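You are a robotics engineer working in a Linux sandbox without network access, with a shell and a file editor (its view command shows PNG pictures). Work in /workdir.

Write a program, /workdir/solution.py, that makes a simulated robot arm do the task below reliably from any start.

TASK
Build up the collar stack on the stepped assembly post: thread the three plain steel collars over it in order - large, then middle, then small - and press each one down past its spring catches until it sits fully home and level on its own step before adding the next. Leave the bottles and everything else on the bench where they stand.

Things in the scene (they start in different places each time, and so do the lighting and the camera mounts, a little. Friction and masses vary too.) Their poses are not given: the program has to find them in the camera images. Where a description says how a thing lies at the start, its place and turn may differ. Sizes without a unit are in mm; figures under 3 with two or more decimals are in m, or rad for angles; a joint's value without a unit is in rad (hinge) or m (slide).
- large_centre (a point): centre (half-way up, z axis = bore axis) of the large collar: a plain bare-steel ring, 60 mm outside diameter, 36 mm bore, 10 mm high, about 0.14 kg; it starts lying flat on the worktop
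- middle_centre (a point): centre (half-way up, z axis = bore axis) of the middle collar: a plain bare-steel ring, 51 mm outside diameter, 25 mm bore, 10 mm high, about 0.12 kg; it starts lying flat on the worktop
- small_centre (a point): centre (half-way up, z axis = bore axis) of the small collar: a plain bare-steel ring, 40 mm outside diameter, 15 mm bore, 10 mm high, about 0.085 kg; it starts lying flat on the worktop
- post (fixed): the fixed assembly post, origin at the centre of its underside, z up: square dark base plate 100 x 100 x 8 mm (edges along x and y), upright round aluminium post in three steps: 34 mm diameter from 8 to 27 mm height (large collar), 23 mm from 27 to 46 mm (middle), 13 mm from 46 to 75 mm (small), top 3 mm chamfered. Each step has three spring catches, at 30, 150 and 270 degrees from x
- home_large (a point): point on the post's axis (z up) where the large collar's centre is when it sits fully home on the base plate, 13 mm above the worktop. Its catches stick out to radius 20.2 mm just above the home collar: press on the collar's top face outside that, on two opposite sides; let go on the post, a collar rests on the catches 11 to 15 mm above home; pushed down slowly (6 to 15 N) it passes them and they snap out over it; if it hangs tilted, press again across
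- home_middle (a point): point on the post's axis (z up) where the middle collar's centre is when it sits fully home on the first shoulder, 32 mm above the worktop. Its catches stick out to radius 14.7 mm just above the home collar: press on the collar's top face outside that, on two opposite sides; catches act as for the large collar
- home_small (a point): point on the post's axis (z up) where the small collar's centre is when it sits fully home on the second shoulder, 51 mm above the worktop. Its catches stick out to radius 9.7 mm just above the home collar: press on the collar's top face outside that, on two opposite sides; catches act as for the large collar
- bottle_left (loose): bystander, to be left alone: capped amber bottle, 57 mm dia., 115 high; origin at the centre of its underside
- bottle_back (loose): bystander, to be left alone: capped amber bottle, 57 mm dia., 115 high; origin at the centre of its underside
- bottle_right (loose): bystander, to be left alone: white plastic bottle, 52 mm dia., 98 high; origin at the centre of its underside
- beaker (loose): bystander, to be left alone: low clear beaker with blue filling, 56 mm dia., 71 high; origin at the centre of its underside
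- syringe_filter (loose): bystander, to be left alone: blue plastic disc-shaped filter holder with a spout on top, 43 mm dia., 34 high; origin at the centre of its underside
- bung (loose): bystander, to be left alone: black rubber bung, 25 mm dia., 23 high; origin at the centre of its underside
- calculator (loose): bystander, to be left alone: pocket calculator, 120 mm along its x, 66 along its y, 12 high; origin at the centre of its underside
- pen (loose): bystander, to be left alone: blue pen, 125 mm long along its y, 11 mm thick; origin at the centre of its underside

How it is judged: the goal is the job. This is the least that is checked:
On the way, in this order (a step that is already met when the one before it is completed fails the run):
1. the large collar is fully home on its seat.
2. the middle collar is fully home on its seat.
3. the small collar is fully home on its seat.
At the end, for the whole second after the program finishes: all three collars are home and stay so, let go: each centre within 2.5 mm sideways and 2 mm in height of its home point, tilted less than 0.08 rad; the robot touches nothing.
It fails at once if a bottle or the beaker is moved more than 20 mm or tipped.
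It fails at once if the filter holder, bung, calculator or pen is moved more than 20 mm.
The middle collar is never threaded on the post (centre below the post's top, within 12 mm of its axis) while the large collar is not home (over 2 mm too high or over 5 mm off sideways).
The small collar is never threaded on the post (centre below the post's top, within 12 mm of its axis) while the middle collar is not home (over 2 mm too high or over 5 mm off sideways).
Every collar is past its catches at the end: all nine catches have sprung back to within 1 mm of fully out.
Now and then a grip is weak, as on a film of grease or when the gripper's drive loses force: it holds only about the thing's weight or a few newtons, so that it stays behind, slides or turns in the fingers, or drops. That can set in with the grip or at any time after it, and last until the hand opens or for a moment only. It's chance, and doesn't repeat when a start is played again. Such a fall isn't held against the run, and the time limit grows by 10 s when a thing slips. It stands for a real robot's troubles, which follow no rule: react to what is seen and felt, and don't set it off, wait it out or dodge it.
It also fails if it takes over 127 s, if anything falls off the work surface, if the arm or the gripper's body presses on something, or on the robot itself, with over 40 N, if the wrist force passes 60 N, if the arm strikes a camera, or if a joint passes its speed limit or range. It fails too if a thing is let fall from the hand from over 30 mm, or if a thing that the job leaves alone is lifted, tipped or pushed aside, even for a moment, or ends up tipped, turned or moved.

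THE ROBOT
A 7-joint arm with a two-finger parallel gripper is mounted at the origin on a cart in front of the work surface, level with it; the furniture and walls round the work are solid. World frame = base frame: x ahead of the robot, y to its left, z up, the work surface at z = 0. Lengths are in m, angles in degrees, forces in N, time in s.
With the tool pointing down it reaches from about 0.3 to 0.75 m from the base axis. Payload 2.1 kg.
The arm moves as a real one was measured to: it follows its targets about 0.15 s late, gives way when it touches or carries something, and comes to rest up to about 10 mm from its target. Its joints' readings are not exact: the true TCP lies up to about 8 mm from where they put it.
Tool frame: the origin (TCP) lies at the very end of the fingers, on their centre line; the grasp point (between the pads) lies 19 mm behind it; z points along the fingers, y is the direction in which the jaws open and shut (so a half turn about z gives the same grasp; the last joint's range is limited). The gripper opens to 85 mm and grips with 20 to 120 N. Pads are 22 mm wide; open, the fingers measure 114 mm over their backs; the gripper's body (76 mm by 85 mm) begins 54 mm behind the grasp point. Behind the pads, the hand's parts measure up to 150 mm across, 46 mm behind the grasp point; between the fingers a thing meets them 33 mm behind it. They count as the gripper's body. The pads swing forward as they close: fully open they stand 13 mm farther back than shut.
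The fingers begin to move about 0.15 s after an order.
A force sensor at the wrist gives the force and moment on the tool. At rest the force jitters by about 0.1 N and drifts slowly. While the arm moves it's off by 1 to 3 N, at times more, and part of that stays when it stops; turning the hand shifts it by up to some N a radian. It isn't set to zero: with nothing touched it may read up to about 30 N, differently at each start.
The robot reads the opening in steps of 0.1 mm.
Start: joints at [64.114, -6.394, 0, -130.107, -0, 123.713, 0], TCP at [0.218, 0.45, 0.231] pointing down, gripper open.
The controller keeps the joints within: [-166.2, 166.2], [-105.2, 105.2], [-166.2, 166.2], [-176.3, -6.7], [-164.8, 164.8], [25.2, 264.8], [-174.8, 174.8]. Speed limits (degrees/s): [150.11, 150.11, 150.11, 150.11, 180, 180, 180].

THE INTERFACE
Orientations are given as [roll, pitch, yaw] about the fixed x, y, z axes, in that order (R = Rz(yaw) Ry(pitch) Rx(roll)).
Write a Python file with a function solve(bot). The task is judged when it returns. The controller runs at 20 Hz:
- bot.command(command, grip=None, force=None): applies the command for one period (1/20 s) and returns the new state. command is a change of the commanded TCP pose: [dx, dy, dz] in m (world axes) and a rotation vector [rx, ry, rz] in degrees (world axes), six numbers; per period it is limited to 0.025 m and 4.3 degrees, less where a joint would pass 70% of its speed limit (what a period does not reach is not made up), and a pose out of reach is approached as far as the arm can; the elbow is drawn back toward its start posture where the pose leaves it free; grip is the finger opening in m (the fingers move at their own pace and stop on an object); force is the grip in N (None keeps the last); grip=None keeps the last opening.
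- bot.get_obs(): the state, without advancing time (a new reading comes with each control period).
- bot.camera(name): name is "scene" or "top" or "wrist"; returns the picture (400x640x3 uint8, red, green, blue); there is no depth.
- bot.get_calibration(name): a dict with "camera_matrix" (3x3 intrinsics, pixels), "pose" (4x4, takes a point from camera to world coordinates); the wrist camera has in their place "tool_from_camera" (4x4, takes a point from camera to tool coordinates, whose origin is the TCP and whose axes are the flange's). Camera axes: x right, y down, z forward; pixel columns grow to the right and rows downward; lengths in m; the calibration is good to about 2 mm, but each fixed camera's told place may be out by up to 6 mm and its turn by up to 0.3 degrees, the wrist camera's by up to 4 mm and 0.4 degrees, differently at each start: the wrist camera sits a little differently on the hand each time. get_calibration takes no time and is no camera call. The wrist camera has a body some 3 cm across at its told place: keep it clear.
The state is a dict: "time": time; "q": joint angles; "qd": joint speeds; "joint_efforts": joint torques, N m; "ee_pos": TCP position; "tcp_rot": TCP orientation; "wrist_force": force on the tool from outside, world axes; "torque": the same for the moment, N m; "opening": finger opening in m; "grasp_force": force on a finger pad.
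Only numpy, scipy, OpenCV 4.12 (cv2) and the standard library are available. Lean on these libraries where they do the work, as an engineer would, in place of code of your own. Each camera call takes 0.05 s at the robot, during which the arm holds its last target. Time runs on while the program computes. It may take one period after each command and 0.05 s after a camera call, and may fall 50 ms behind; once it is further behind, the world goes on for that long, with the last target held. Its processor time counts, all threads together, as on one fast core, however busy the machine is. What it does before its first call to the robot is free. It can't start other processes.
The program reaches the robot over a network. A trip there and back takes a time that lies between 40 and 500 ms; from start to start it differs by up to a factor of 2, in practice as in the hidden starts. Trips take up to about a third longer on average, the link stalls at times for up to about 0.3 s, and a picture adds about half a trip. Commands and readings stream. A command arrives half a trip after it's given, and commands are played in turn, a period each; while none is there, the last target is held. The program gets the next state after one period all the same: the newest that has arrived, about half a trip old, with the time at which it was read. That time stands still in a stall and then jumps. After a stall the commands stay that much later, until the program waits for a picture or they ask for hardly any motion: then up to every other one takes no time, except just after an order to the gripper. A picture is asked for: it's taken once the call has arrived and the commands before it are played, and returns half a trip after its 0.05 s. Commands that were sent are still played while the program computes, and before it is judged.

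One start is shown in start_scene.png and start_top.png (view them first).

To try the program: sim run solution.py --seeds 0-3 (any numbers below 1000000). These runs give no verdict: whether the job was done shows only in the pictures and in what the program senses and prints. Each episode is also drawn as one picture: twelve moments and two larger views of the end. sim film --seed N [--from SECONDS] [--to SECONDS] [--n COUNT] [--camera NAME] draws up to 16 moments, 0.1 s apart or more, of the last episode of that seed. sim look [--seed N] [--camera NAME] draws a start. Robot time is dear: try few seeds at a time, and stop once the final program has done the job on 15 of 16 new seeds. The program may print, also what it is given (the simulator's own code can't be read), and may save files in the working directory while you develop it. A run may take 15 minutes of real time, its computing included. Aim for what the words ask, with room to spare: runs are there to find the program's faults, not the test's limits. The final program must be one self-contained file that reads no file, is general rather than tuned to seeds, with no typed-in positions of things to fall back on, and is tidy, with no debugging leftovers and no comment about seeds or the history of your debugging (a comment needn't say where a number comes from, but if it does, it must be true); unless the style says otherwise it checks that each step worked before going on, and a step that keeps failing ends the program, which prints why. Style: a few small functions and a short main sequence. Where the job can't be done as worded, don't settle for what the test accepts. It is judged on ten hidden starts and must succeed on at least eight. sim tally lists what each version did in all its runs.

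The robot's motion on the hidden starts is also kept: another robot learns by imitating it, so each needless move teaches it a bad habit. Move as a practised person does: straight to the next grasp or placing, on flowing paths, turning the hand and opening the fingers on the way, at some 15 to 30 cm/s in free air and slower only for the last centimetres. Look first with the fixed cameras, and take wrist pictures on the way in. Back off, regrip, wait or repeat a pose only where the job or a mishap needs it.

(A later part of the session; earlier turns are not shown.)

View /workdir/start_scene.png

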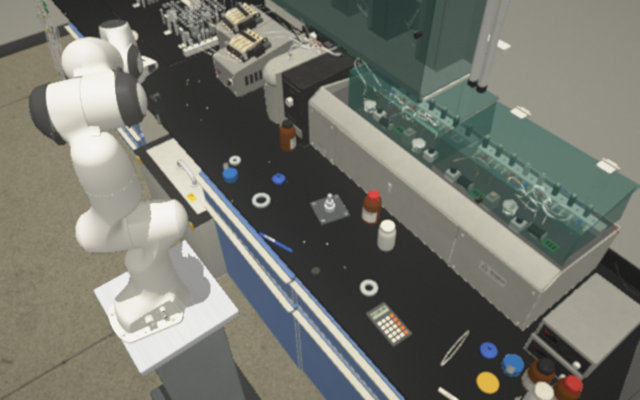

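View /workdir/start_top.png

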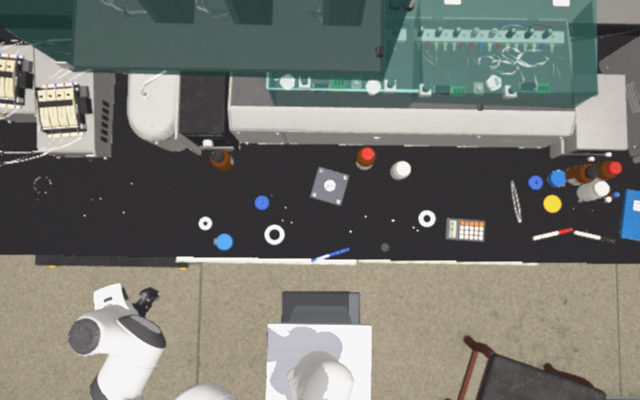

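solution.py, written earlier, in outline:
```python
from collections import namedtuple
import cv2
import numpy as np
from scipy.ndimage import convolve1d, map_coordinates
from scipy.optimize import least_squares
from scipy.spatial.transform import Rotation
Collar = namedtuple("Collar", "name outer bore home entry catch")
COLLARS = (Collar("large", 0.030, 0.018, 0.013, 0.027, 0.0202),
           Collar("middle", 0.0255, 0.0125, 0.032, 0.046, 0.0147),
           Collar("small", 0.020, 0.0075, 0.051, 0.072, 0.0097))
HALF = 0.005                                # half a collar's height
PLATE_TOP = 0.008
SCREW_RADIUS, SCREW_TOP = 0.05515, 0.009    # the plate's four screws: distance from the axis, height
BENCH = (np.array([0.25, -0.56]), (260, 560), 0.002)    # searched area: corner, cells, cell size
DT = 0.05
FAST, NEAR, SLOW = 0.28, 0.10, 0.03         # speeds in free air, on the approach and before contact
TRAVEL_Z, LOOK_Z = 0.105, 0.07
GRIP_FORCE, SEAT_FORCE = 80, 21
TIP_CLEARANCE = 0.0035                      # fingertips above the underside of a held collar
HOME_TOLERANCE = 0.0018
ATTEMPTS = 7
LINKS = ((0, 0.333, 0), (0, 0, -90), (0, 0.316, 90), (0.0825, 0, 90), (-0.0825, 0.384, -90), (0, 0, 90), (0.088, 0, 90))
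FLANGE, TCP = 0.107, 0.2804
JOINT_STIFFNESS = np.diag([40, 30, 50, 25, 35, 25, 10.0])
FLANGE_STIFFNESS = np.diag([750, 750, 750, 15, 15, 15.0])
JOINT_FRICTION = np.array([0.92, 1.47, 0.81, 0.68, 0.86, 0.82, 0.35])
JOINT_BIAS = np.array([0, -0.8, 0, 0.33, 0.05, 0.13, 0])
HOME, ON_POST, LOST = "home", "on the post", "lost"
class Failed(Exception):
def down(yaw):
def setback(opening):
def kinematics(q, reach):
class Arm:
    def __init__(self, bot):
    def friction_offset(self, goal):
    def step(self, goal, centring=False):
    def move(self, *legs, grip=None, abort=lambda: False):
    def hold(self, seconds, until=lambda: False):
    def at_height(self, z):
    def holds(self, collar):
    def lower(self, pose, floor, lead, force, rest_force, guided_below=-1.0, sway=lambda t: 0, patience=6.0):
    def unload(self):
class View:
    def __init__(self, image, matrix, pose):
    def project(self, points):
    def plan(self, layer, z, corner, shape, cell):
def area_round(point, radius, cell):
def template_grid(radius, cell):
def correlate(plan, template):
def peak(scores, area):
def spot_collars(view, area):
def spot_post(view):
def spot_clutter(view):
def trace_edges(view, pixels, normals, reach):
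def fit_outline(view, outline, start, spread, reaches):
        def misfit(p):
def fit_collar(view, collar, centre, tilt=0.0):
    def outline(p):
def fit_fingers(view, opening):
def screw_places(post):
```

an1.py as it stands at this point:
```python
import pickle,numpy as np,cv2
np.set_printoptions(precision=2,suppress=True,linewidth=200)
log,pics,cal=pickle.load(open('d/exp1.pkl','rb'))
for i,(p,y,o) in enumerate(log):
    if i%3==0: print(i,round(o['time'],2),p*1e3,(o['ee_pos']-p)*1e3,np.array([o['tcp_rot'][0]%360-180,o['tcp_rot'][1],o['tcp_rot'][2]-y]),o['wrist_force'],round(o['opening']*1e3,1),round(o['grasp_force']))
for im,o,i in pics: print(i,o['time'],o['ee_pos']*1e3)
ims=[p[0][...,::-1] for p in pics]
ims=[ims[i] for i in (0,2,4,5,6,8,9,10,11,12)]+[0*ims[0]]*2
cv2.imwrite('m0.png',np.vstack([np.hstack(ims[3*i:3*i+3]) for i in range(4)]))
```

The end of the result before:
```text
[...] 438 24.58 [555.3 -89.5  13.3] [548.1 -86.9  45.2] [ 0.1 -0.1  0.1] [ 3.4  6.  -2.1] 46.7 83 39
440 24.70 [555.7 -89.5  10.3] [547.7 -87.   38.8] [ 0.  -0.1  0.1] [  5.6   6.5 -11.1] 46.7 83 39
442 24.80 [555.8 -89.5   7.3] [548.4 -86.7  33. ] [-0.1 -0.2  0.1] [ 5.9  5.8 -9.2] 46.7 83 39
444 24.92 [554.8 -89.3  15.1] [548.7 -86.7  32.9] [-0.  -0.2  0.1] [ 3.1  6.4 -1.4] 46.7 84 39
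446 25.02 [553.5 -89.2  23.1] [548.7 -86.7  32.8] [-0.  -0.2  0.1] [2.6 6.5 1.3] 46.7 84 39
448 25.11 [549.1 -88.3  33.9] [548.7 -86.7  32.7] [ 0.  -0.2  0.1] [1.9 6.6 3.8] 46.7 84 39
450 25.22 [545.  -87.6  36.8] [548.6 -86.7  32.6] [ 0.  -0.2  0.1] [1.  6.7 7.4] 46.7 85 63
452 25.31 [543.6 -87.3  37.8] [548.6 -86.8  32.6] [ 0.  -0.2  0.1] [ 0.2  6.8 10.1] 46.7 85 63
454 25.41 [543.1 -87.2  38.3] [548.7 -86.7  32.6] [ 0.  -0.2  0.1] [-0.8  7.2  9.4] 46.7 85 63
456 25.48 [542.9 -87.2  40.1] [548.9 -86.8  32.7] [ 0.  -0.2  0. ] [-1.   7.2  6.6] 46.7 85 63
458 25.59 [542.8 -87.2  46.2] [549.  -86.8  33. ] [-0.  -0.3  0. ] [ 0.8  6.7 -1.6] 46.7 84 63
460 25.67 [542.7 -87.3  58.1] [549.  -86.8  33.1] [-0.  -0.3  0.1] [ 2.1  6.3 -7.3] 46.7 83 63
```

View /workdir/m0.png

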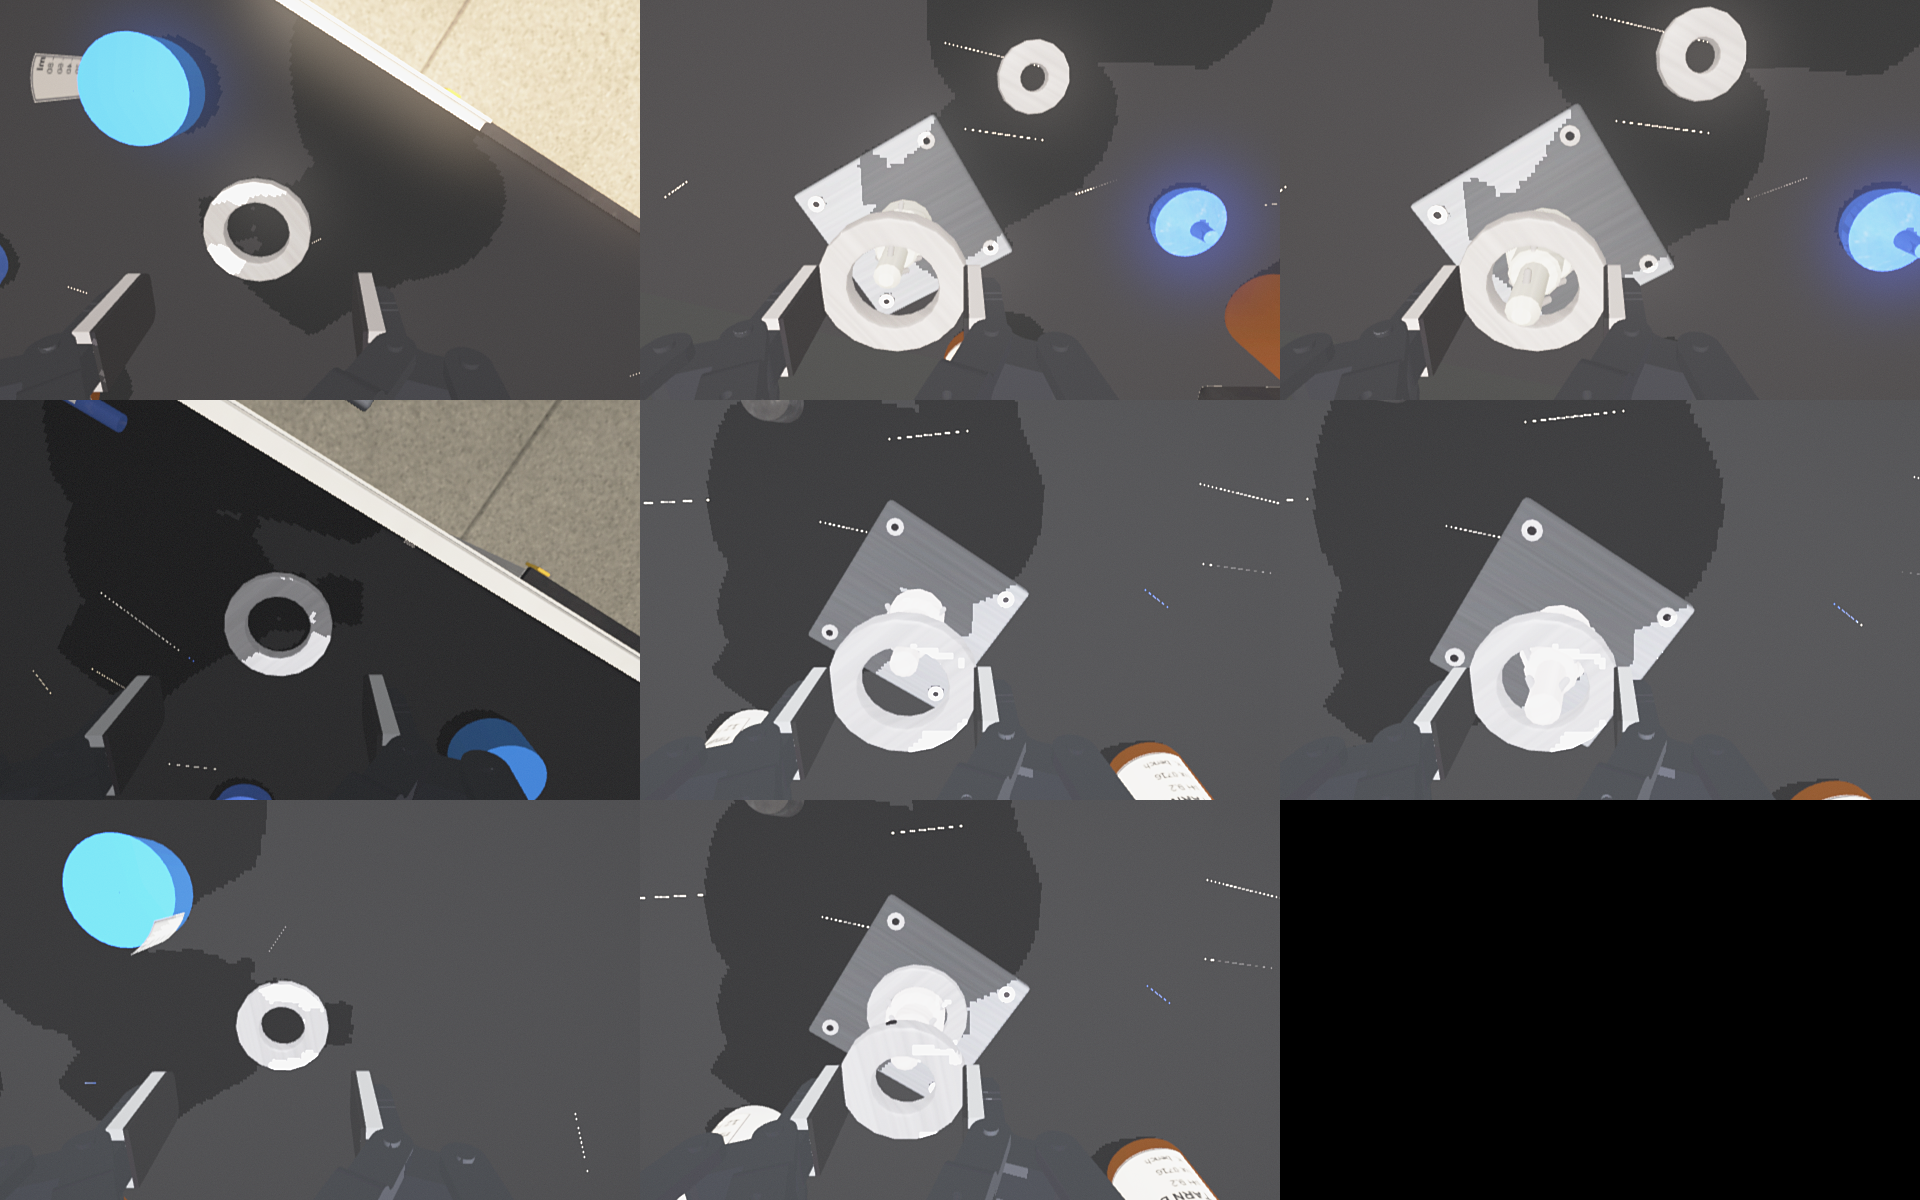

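```bash
cd /workdir; cat > exp3.py <<'E'
import numpy as np, pickle
from scipy.spatial.transform import Rotation as Rot
def solve(bot):
    o=bot.get_obs(); pics=[]
    S={'x':np.r_[o['ee_pos'],0,0,o['tcp_rot'][2]]}
    R=lambda x:Rot.from_euler('xyz',[180+x[3],x[4],x[5]],degrees=True)
    def move(x,T):
        x0=S['x'];n=int(T*20);x=np.array(x,float)
        for i in range(1,n+1):
            s=i/n;s=s*s*(3-2*s);y=x0+(x-x0)*s
            o=bot.command(np.r_[y[:3]-S['x'][:3],(R(y)*R(S['x']).inv()).as_rotvec(degrees=True)]);S['x']=y
    for i,x in enumerate([(.5,.05,.17,0,0,0),(.5,.05,.1,0,0,0),(.55,.05,.1,0,0,0),(.56,.16,.12,0,0,0),(.46,.15,.12,0,0,0),(.46,-.03,.12,0,0,0),(.56,-.08,.12,0,0,0),(.52,0,.12,0,0,40),(.52,.08,.12,0,0,-45),(.5,.05,.12,0,15,0),(.52,.05,.12,0,-12,0),(.5,.05,.12,15,0,0),(.5,.05,.12,-15,0,0),(.5,.05,.04,0,0,0)]):
        move(x,2.5 if i==0 else 1.1);move(x,.6);pics.append((bot.camera('wrist'),bot.get_obs()))
    pickle.dump((pics,bot.get_calibration('wrist')),open('/workdir/d/exp3.pkl','wb'))
E
python3 - <<'E'
print("post for start4 is at about (0.50,0.05)")
E
python3 - <<'E'
import pickle,numpy as np
import sys; sys.path.insert(0,'/workdir')
from solution import *
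for k in range(12):
    im,c=pickle.load(open(f'/workdir/d/start{k}.pkl','rb'))['top'];v=View(im,c['camera_matrix'],c['pose']);s,p=spot_post(v);cl=spot_clutter(v);print(k,p.round(3),len(cl),clear_yaw(cl,p,.074,0),[clear_yaw(cl,x,c.outer+.008,0) for c,(s,x) in spot_collars(v,BENCH).items()])
E
sim look --seed 4 --camera top
```

```text
post for start4 is at about (0.50,0.05)
0 [ 0.544 -0.086  0.     1.047] 6206 0 [np.int64(0), np.int64(5), np.int64(30)]
1 [ 0.5   -0.056  0.     1.047] 5858 0 [np.int64(0), np.int64(-80), np.int64(0)]
2 [0.564 0.06  0.    0.524] 6580 0 [np.int64(20), np.int64(0), np.int64(-15)]
3 [ 0.582 -0.082  0.     0.524] 6264 0 [np.int64(45), np.int64(-5), np.int64(0)]
4 [0.498 0.046 0.    1.396] 6597 0 [np.int64(0), np.int64(15), np.int64(0)]
5 [ 0.56  -0.002  0.     1.396] 6297 0 [np.int64(-15), np.int64(0), np.int64(50)]
6 [ 0.544 -0.044  0.     1.396] 5916 0 [np.int64(0), np.int64(0), np.int64(0)]
7 [ 0.472 -0.006  0.     0.349] 6212 0 [np.int64(5), np.int64(25), np.int64(-10)]
8 [0.55  0.048 0.    1.222] 5921 0 [np.int64(0), np.int64(0), np.int64(0)]
9 [ 0.52  -0.088  0.     1.222] 6318 0 [np.int64(0), np.int64(0), np.int64(-35)]
10 [ 0.58  -0.002  0.     0.349] 5738 0 [np.int64(50), np.int64(-40), np.int64(-15)]
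11 [ 0.53  -0.088  0.     1.047] 6691 0 [np.int64(45), np.int64(0), np.int64(-10)]
picture: /workdir/pics/look_3.png
```

```bash
cd /workdir; sed -i 's/        move(x,2.5 if/        x=np.array(x)+[.035,-.137,0,0,0,0]+np.array([0,0,.05*(i==13),0,0,0]);move(x,2.5 if/' exp3.py; sim run exp3.py --seeds 0; cat > an10.py <<'E'
import pickle
from solution import *
import solution
np.set_printoptions(precision=2,suppress=True,linewidth=200)
pics,cal=pickle.load(open('d/exp3.pkl','rb'))
K0=cal['camera_matrix'];M0=cal['tool_from_camera'];D=[]
post=np.array([.547,-.087,.006,np.radians(56)])
def H(p,R):
    T=np.eye(4);T[:3,:3]=R.as_matrix();T[:3,3]=p;return T
for im,o in pics:
    p,R,_=kinematics(np.radians(o['q']),TCP);v=View(im,K0,H(p,R)@M0);s=spot_screws(v,post,.012);D.append((o,s));print(list(s))
def f(x,free):
    a=dict(f=0,c=np.zeros(2),k=0,dq=np.zeros(7));i=11
    for n in free:
        m=np.size(a[n]);a[n]=x[i:i+m] if m>1 else x[i];i+=m
    solution.SCREW_RADIUS=x[10]*1e-3;out=[]
    M=H(x[4:7]*1e-3,Rotation.from_rotvec(x[7:10],degrees=True))@M0
    for o,s in D:
        p,R,_=kinematics(np.radians(o['q']+a['dq']),TCP);T=H(p,R)@M
        P=(screw_places(np.r_[x[:3]*1e-3,np.radians(x[3])])-T[:3,3])@T[:3,:3];u=P[:,:2]/P[:,2:]
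        u=u*(1+a['k']*.01*(u**2).sum(1,keepdims=True))*(K0[0,0]+a['f'])+K0[:2,2]+a['c']
        out+=[u[n]-px for n,px in s.items()]
    return np.r_[np.concatenate(out),a['dq']*.3]
for free,n in (((),0),(('dq',),7),(('dq','f'),8),(('dq','f','c'),10),(('dq','f','c','k'),11),(('dq','k'),8)):
    r=least_squares(f,np.r_[547,-87,6,56,np.zeros(6),55.15,np.zeros(n)],args=(free,),loss='soft_l1',f_scale=.3);print(free,r.fun.std().round(3),np.median(abs(r.fun)).round(3),r.x)
E
python3 an10.py
```

```text
seed 0: ran (33.1 s)
  peaks (forces smoothed over 0.04 s; joint_speed as a share of its limit): {'wrist_N': 1.26, 'joint_speed': 0.53}
seed 0 drawn, picture: /workdir/pics/film_17_0.png
1 run
[0, 1, 2, 3]
[0, 1, 2, 3]
[0, 1, 2, 3]
[0, 1, 3]
[0, 1, 2, 3]
[0, 1, 2]
[0, 1, 2, 3]
[0, 1, 2, 3]
[0, 1, 2, 3]
[0, 1, 2, 3]
[0, 1, 2, 3]
[0, 1, 2, 3]
[0, 1, 2, 3]
[0, 1, 2, 3]
() 0.954 0.473 [546.55 -89.41   5.07  56.59  -1.55   4.29   1.12   0.94  -0.32  -0.43  55.49]
('dq',) 0.155 0.077 [540.3  -87.8   -0.8   56.65  -2.4    3.1    1.49   0.34  -0.03  -1.22  55.13   0.     0.58  -0.17  -0.18   0.78  -0.07   0.  ]
('dq', 'f') 0.154 0.083 [540.3  -87.91  -0.78  56.63  -2.25   3.1    1.87   0.34  -0.05  -1.22  55.13  -0.     0.59  -0.18  -0.17   0.78  -0.07  -0.    -0.66]
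('dq', 'f', 'c') 0.146 0.084 [540.49 -87.31  -0.71  56.71  -2.07   3.56   0.22   0.33   0.09  -1.2   55.13   0.     0.62  -0.12  -0.13   0.77  -0.1   -0.     1.31  -0.74   1.33]
('dq', 'f', 'c', 'k') 0.143 0.083 [540.49 -87.17  -0.74  56.72  -2.14   3.6    0.3    0.31   0.05  -1.2   55.14   0.     0.61  -0.11  -0.14   0.77  -0.1   -0.     1.11  -0.88   1.14   0.17]
('dq', 'k') 0.152 0.082 [540.28 -87.8   -0.83  56.64  -2.42   3.07   1.4    0.32  -0.05  -1.21  55.14  -0.     0.58  -0.17  -0.18   0.78  -0.07  -0.     0.16]
```

```bash
cd /workdir; cat > an11.py <<'E'
import pickle
from solution import *
import solution
np.set_printoptions(precision=2,suppress=True,linewidth=200)
_,pics,cal=pickle.load(open('d/exp1.pkl','rb'));L=pickle.load(open('logs/1.pkl','rb'))
def H(p,R):
    T=np.eye(4);T[:3,:3]=R.as_matrix();T[:3,3]=p;return T
M=H(np.array([-2.4,3.1,1.49])*1e-3,Rotation.from_rotvec([.34,-.03,-1.22],degrees=True))@cal['tool_from_camera'];dq=np.array([0,.58,-.17,-.18,.78,-.07,0])
def V(im,o):
    p,R,_=kinematics(np.radians(o['q']+dq),TCP);return View(im,cal['camera_matrix'],H(p,R)@M)
a=np.linspace(0,2*np.pi,120,endpoint=False);rad=np.tile(np.c_[np.cos(a),np.sin(a),0*a],(2,1));side=np.repeat([1,-1],120)[:,None]
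def outl(v,c,x):
    rim=rad*np.where(side>0,x[0],x[1])*1e-3;eye=v.pose[:3,3]-c
    w=((eye-rim)*rad*side).sum(1,keepdims=True)
    P=rim+np.where(w>0,-1,1)*np.where(side>0,x[2],x[3])*[0,0,1e-3]+c
    al=v.project(P+1e-4*np.cross([0,0,1],rad)*side)-v.project(P);n=al[:,::-1]*[-1,1]/np.linalg.norm(al,axis=1,keepdims=True)
    return v.project(P),n,(side[:,0]>0)|(abs(w[:,0])>.3*np.hypot(*eye[:2]))
D=[]
for im,o in [pics[i][:2] for i in(2,4,5,6)]+[L['pics'][1][1:3]]:
    v=V(im,o);c,t,s=fit_collar(v,COLLARS[0],spot_collars(v,area_round(np.array([.43,.17]),.07,.001))[COLLARS[0]][1]);print(c*1e3,t,s)
    p,n,ok=outl(v,c,[29.5,18.3,3.5,5]);e,_=trace_edges(v,p,n,3);D.append((v,e,ok))
def f(x):
    out=[]
    for v,e,ok in D:
        p,n,_=outl(v,x[5:8]*1e-3,x);out.append((((p-e)*n).sum(1)+x[4])*ok)
    return np.concatenate(out)
r=least_squares(f,np.r_[29.5,18.3,3.5,5,0,c*1e3],loss='soft_l1',f_scale=.3);print(r.x,r.fun.std());print(r.fun.reshape(5,-1)[3,:120:2]);print(r.fun.reshape(5,-1)[3,120::2])
v=D[3][0];u=v.project(r.x[5:8]*1e-3);im=cv2.getRectSubPix(v.image[...,::-1].copy(),(180,170),tuple(u))
im=np.clip((im.astype(float)-70)*3,0,255).astype('u1')
v2=V(*pickle.load(open('d/exp3.pkl','rb'))[0][13]);im2=cv2.getRectSubPix(v2.image[...,::-1].copy(),(180,170),tuple(v2.project(np.array([.54,-.088,.02]))))
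cv2.imwrite('m0.png',cv2.resize(np.hstack([im,np.clip((im2.astype(float)-150)*2.4,0,255).astype('u1')]),None,fx=5,fy=5,interpolation=cv2.INTER_CUBIC))
E
python3 an11.py
```

View /workdir/m0.png

```text
[426.77 168.3    2.15] 1.9193103907554723 1.0
[426.13 168.6    2.88] 1.6002903770015424 1.0
[425.75 168.65   3.31] 1.336780953651413 0.9666666666666667
[425.39 168.61   3.43] 1.2377052467423868 0.95
[426.6  168.35   3.37] 1.4831171572076431 1.0
[ 30.    18.22   4.33   4.13  -0.12 427.02 168.35   0.99] 0.4256412099147037
[-0.31  0.21 -0.19 -0.12  0.29 -0.12  0.2   0.32  0.01  0.27  0.56  0.21  0.24  0.57  0.08 -0.9  -0.27 -0.37 -0.33  0.17  0.05 -0.22  0.42  0.13  0.04  0.33  0.06 -0.05  0.29 -0.09 -0.15  0.12 -0.24
 -0.31  0.15 -0.3  -0.78 -0.48 -0.71 -1.39 -0.6  -1.08 -0.7  -0.01 -0.32 -0.61  0.08 -0.09 -0.61  0.1  -0.12 -0.55 -0.12 -0.25 -0.59 -0.15 -0.13 -0.39  0.18 -0.78]
[-0.06 -0.49 -0.29 -0.19 -0.35 -0.13 -0.   -0.39 -0.05 -0.06 -0.27  0.04 -0.   -0.   -0.   -0.   -0.   -0.    0.31 -0.    0.19  0.31  0.    0.03  0.16  0.02  0.14  0.1  -0.22  0.11  0.3  -0.08  0.33
  0.35  0.26  0.76  0.4   0.26  0.   -0.   -0.   -0.   -0.    0.    0.09  0.66  0.52  0.64  0.92  0.29  0.39  0.35 -0.09  0.03 -0.12 -0.39 -0.31  0.01 -0.34 -0.34]
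```

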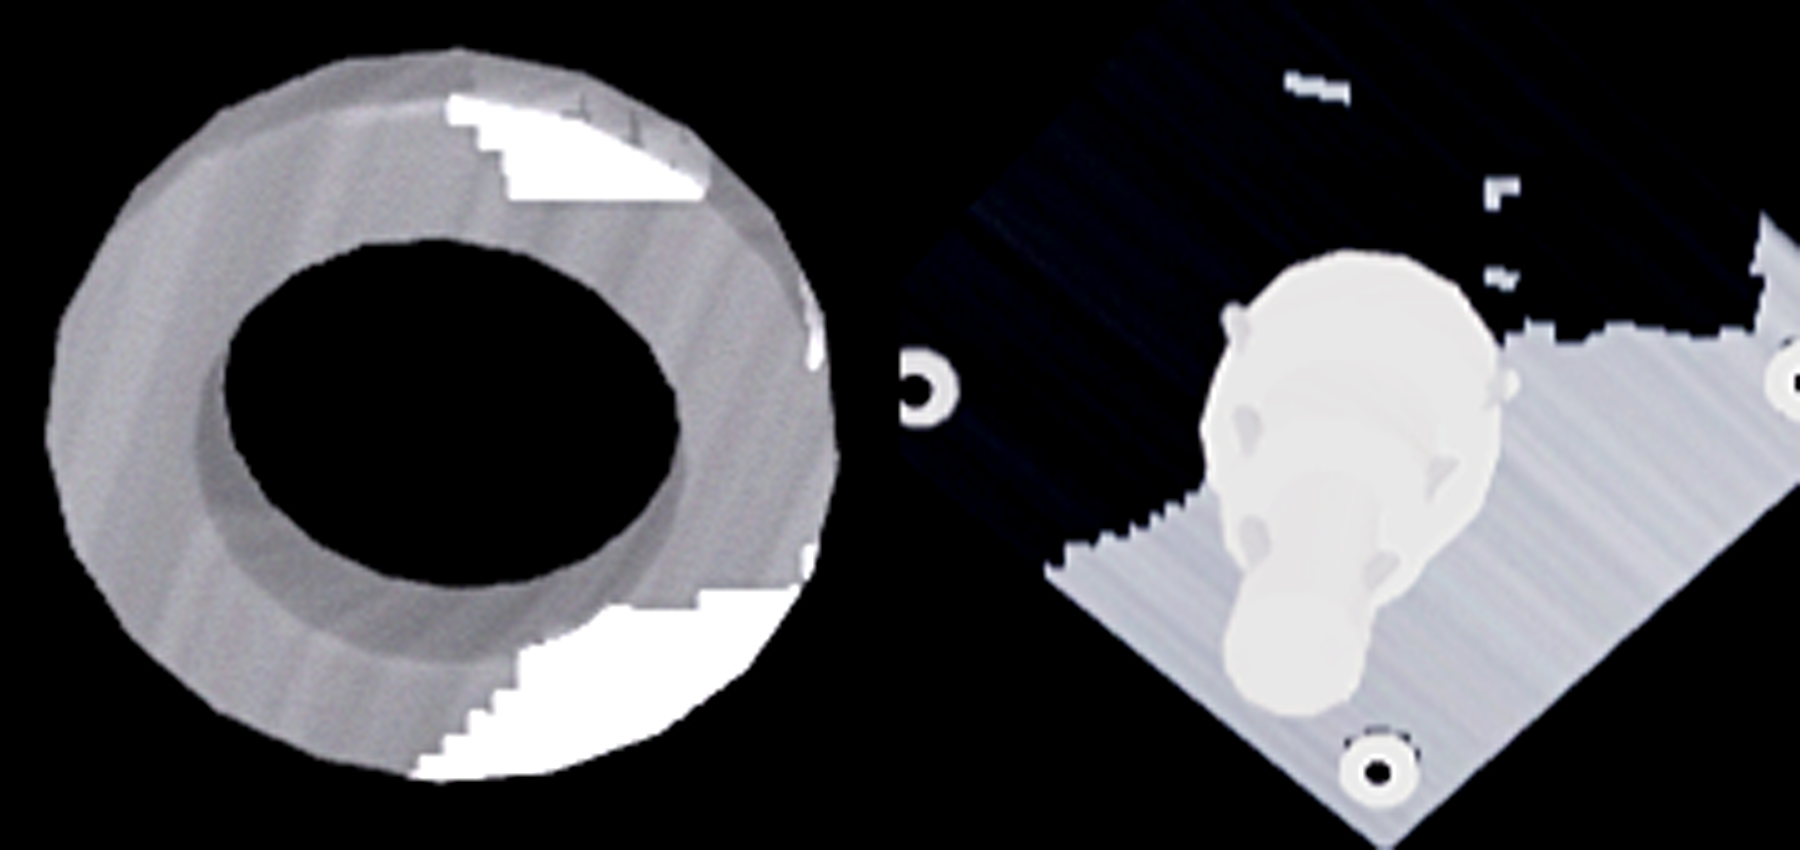

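```bash
cd /workdir; cat > an12.py <<'E'
src=open('an11.py').read()
exec(src[:src.index('D=[]')])
def poly(a,ph,N=16): return 1/np.cos((a-ph+np.pi/N)%(2*np.pi/N)-np.pi/N)
A=np.r_[a,a]
def outl2(v,c,x,tl):
    R=Rotation.from_rotvec([*tl,0],degrees=True).as_matrix()
    rim=rad*np.where(side>0,x[0],x[1])*1e-3*poly(A,x[4])[:,None];eye=(v.pose[:3,3]-c)@R
    w=((eye-rim)*rad*side).sum(1,keepdims=True)
    P=(rim+np.where(w>0,-1,1)*np.where(side>0,x[2],x[3])*[0,0,1e-3])@R.T+c
    al=v.project(P+1e-4*np.cross([0,0,1],rad)*side)-v.project(P);n=al[:,::-1]*[-1,1]/np.linalg.norm(al,axis=1,keepdims=True)
    return v.project(P),n,(abs(w[:,0])>.3*np.hypot(*eye[:2]))
D=[]
for im,o in [pics[i][:2] for i in(2,4,5,6)]+[L['pics'][1][1:3]]:
    v=V(im,o);c,t,s=fit_collar(v,COLLARS[0],spot_collars(v,area_round(np.array([.43,.17]),.07,.001))[COLLARS[0]][1])
    p,n,ok=outl(v,c,[29.5,18.3,3.5,5]);e,_=trace_edges(v,p,n,3);D.append((v,e,ok,c))
def f(x,R0):
    out=[]
    for k,(v,e,ok,c) in enumerate(D):
        p,n,ok2=outl2(v,x[7+3*k:10+3*k]*1e-3,np.r_[R0,x[:4]],x[5:7]);out.append((((p-e)*n).sum(1)+x[4])*ok2)
    return np.concatenate(out)
for R0 in(29.42,30):
  rs=[least_squares(f,np.r_[18,4,4.5,ph,0,0,0,np.ravel([d[3]*1e3 for d in D])],args=(R0,),loss='soft_l1',f_scale=.3) for ph in(0,.13,.26)]
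  r=min(rs,key=lambda r:r.cost);print(R0,r.x[:7],r.fun.std());print(r.x[7:].reshape(-1,3))
print(r.fun.reshape(5,-1)[3,:120]);print(r.fun.reshape(5,-1)[3,120:])
E
python3 an12.py
```

```text
29.42 [18.23  4.65  4.18  0.    0.12 -0.05  0.24] 0.3047361764360334
[[427.34 168.18   0.39]
 [426.7  168.46   1.39]
 [426.59 168.46   1.65]
 [426.44 168.38   1.75]
 [427.18 168.5    1.84]]
30 [18.59  4.73  4.27  0.    0.13 -0.05  0.23] 0.30456595037254064
[[429.07 167.78  -4.87]
 [428.39 168.03  -2.65]
 [428.3  168.04  -1.43]
 [428.18 167.98  -0.8 ]
 [428.79 168.94  -2.17]]
[-0.57 -0.42  0.25  0.59  0.52 -0.25 -0.29 -0.28 -0.09 -0.01 -0.02  0.24  0.52  0.24 -0.12 -0.36 -0.48 -0.53  0.51  0.96  0.48  0.05 -0.51 -1.13 -0.34 -0.    1.    0.   -0.   -0.   -0.   -0.   -0.
  0.   -0.   -0.   -0.   -0.   -0.   -0.27 -0.    0.32  0.08  0.05 -0.04 -0.21 -0.28 -0.4   0.48  1.15  0.53  0.22 -0.3  -0.74 -0.19  0.46  1.17  0.94 -0.01 -0.83 -0.45 -0.09  0.22  0.8   0.71 -0.24
 -0.37 -0.12 -0.13 -0.03  0.02  0.15 -0.18 -0.   -0.   -0.   -0.   -0.   -0.   -0.   -0.   -0.   -0.   -0.   -0.    0.    1.02  0.91 -0.15 -0.68 -0.82 -0.28  0.34  0.9   1.04 -0.02 -0.49 -0.25  0.05
  0.31  0.4   0.33  0.22 -0.08 -0.1  -0.28 -0.25 -0.52  0.08  0.75  0.27  0.09 -0.25 -0.8  -0.37  0.29  1.    0.39 -0.67 -0.66]
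[ 0.35  0.07 -0.27 -0.61 -0.49  0.04  0.14  0.44  0.09 -0.04 -0.03 -0.19 -0.07 -0.01 -0.03  0.31  0.3   0.15 -0.21 -0.58 -0.3   0.06  0.34 -0.02 -0.   -0.   -0.   -0.   -0.   -0.   -0.   -0.   -0.
 -0.   -0.   -0.    0.31  0.54  0.13  0.08 -0.06 -0.16 -0.12 -0.09  0.09  0.02  0.11  0.24 -0.26 -0.51 -0.24 -0.01  0.24  0.53  0.06 -0.21 -0.89 -0.43 -0.07  0.41  0.34 -0.08 -0.32 -0.41 -0.46  0.5
  0.15  0.32  0.15  0.22  0.22 -0.15 -0.37 -0.23 -0.03  0.2   0.   -0.   -0.   -0.   -0.   -0.   -0.   -0.   -0.   -0.   -0.   -0.   -0.46  0.15  0.41  0.4   0.07 -0.28 -0.25  0.35  0.69  0.2   0.24
  0.16  0.05 -0.06 -0.08 -0.06 -0.02  0.07  0.15  0.06 -0.38 -0.69 -0.45 -0.25 -0.02  0.22  0.23 -0.36 -0.6  -0.54 -0.15  0.24]
```

```bash
cd /workdir; python3 - <<'E'
s=open('an12.py').read()
exec(s[:s.index('for R0 in')])
for N in (15,16,17,18,20,22,24):
  poly.__defaults__=(N,);R0=30*np.cos(np.pi/N)
  rs=[least_squares(f,np.r_[18,4,4.5,ph,0,0,0,np.ravel([d[3]*1e3 for d in D])],args=(R0,),loss='soft_l1',f_scale=.3) for ph in(0.03,.13,.23,.33)]
  r=min(rs,key=lambda r:r.cost);print(N,R0,r.x[:7],r.fun.std(),r.x[7:].reshape(-1,3)[:,2])
E
```

```text
15 29.34442802201417 [18.15  4.86  3.99  0.23  0.1   0.    0.43] 0.30905599829412883 [0.73 1.52 1.6  1.64 1.85]
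16 29.423558412096913 [18.24  4.51  4.28  0.03  0.14 -0.08  0.08] 0.30556205809462 [0.57 1.54 1.83 1.9  1.98]
17 29.489192990517054 [18.25  4.37  4.34  0.33  0.15 -0.12 -0.11] 0.27901371370718636 [0.49 1.42 1.73 1.87 1.88]
18 29.544232590366242 [18.32  4.54  4.32  0.13  0.14 -0.07  0.03] 0.2705543372967845 [-0.22  0.93  1.27  1.44  1.37]
20 29.630650217854132 [18.39  4.09  4.63  0.12  0.22 -0.16 -0.5 ] 0.1526212827622325 [-0.24  0.97  1.48  1.72  1.4 ]
22 29.69464325642798 [18.41  4.27  4.51  0.09  0.18 -0.15 -0.29] 0.22240477323669172 [-0.76  0.53  1.08  1.33  0.96]
24 29.74334584121431 [18.43  4.32  4.46  0.16  0.17 -0.13 -0.24] 0.22334395937506346 [-1.11  0.24  0.83  1.13  0.69]
```

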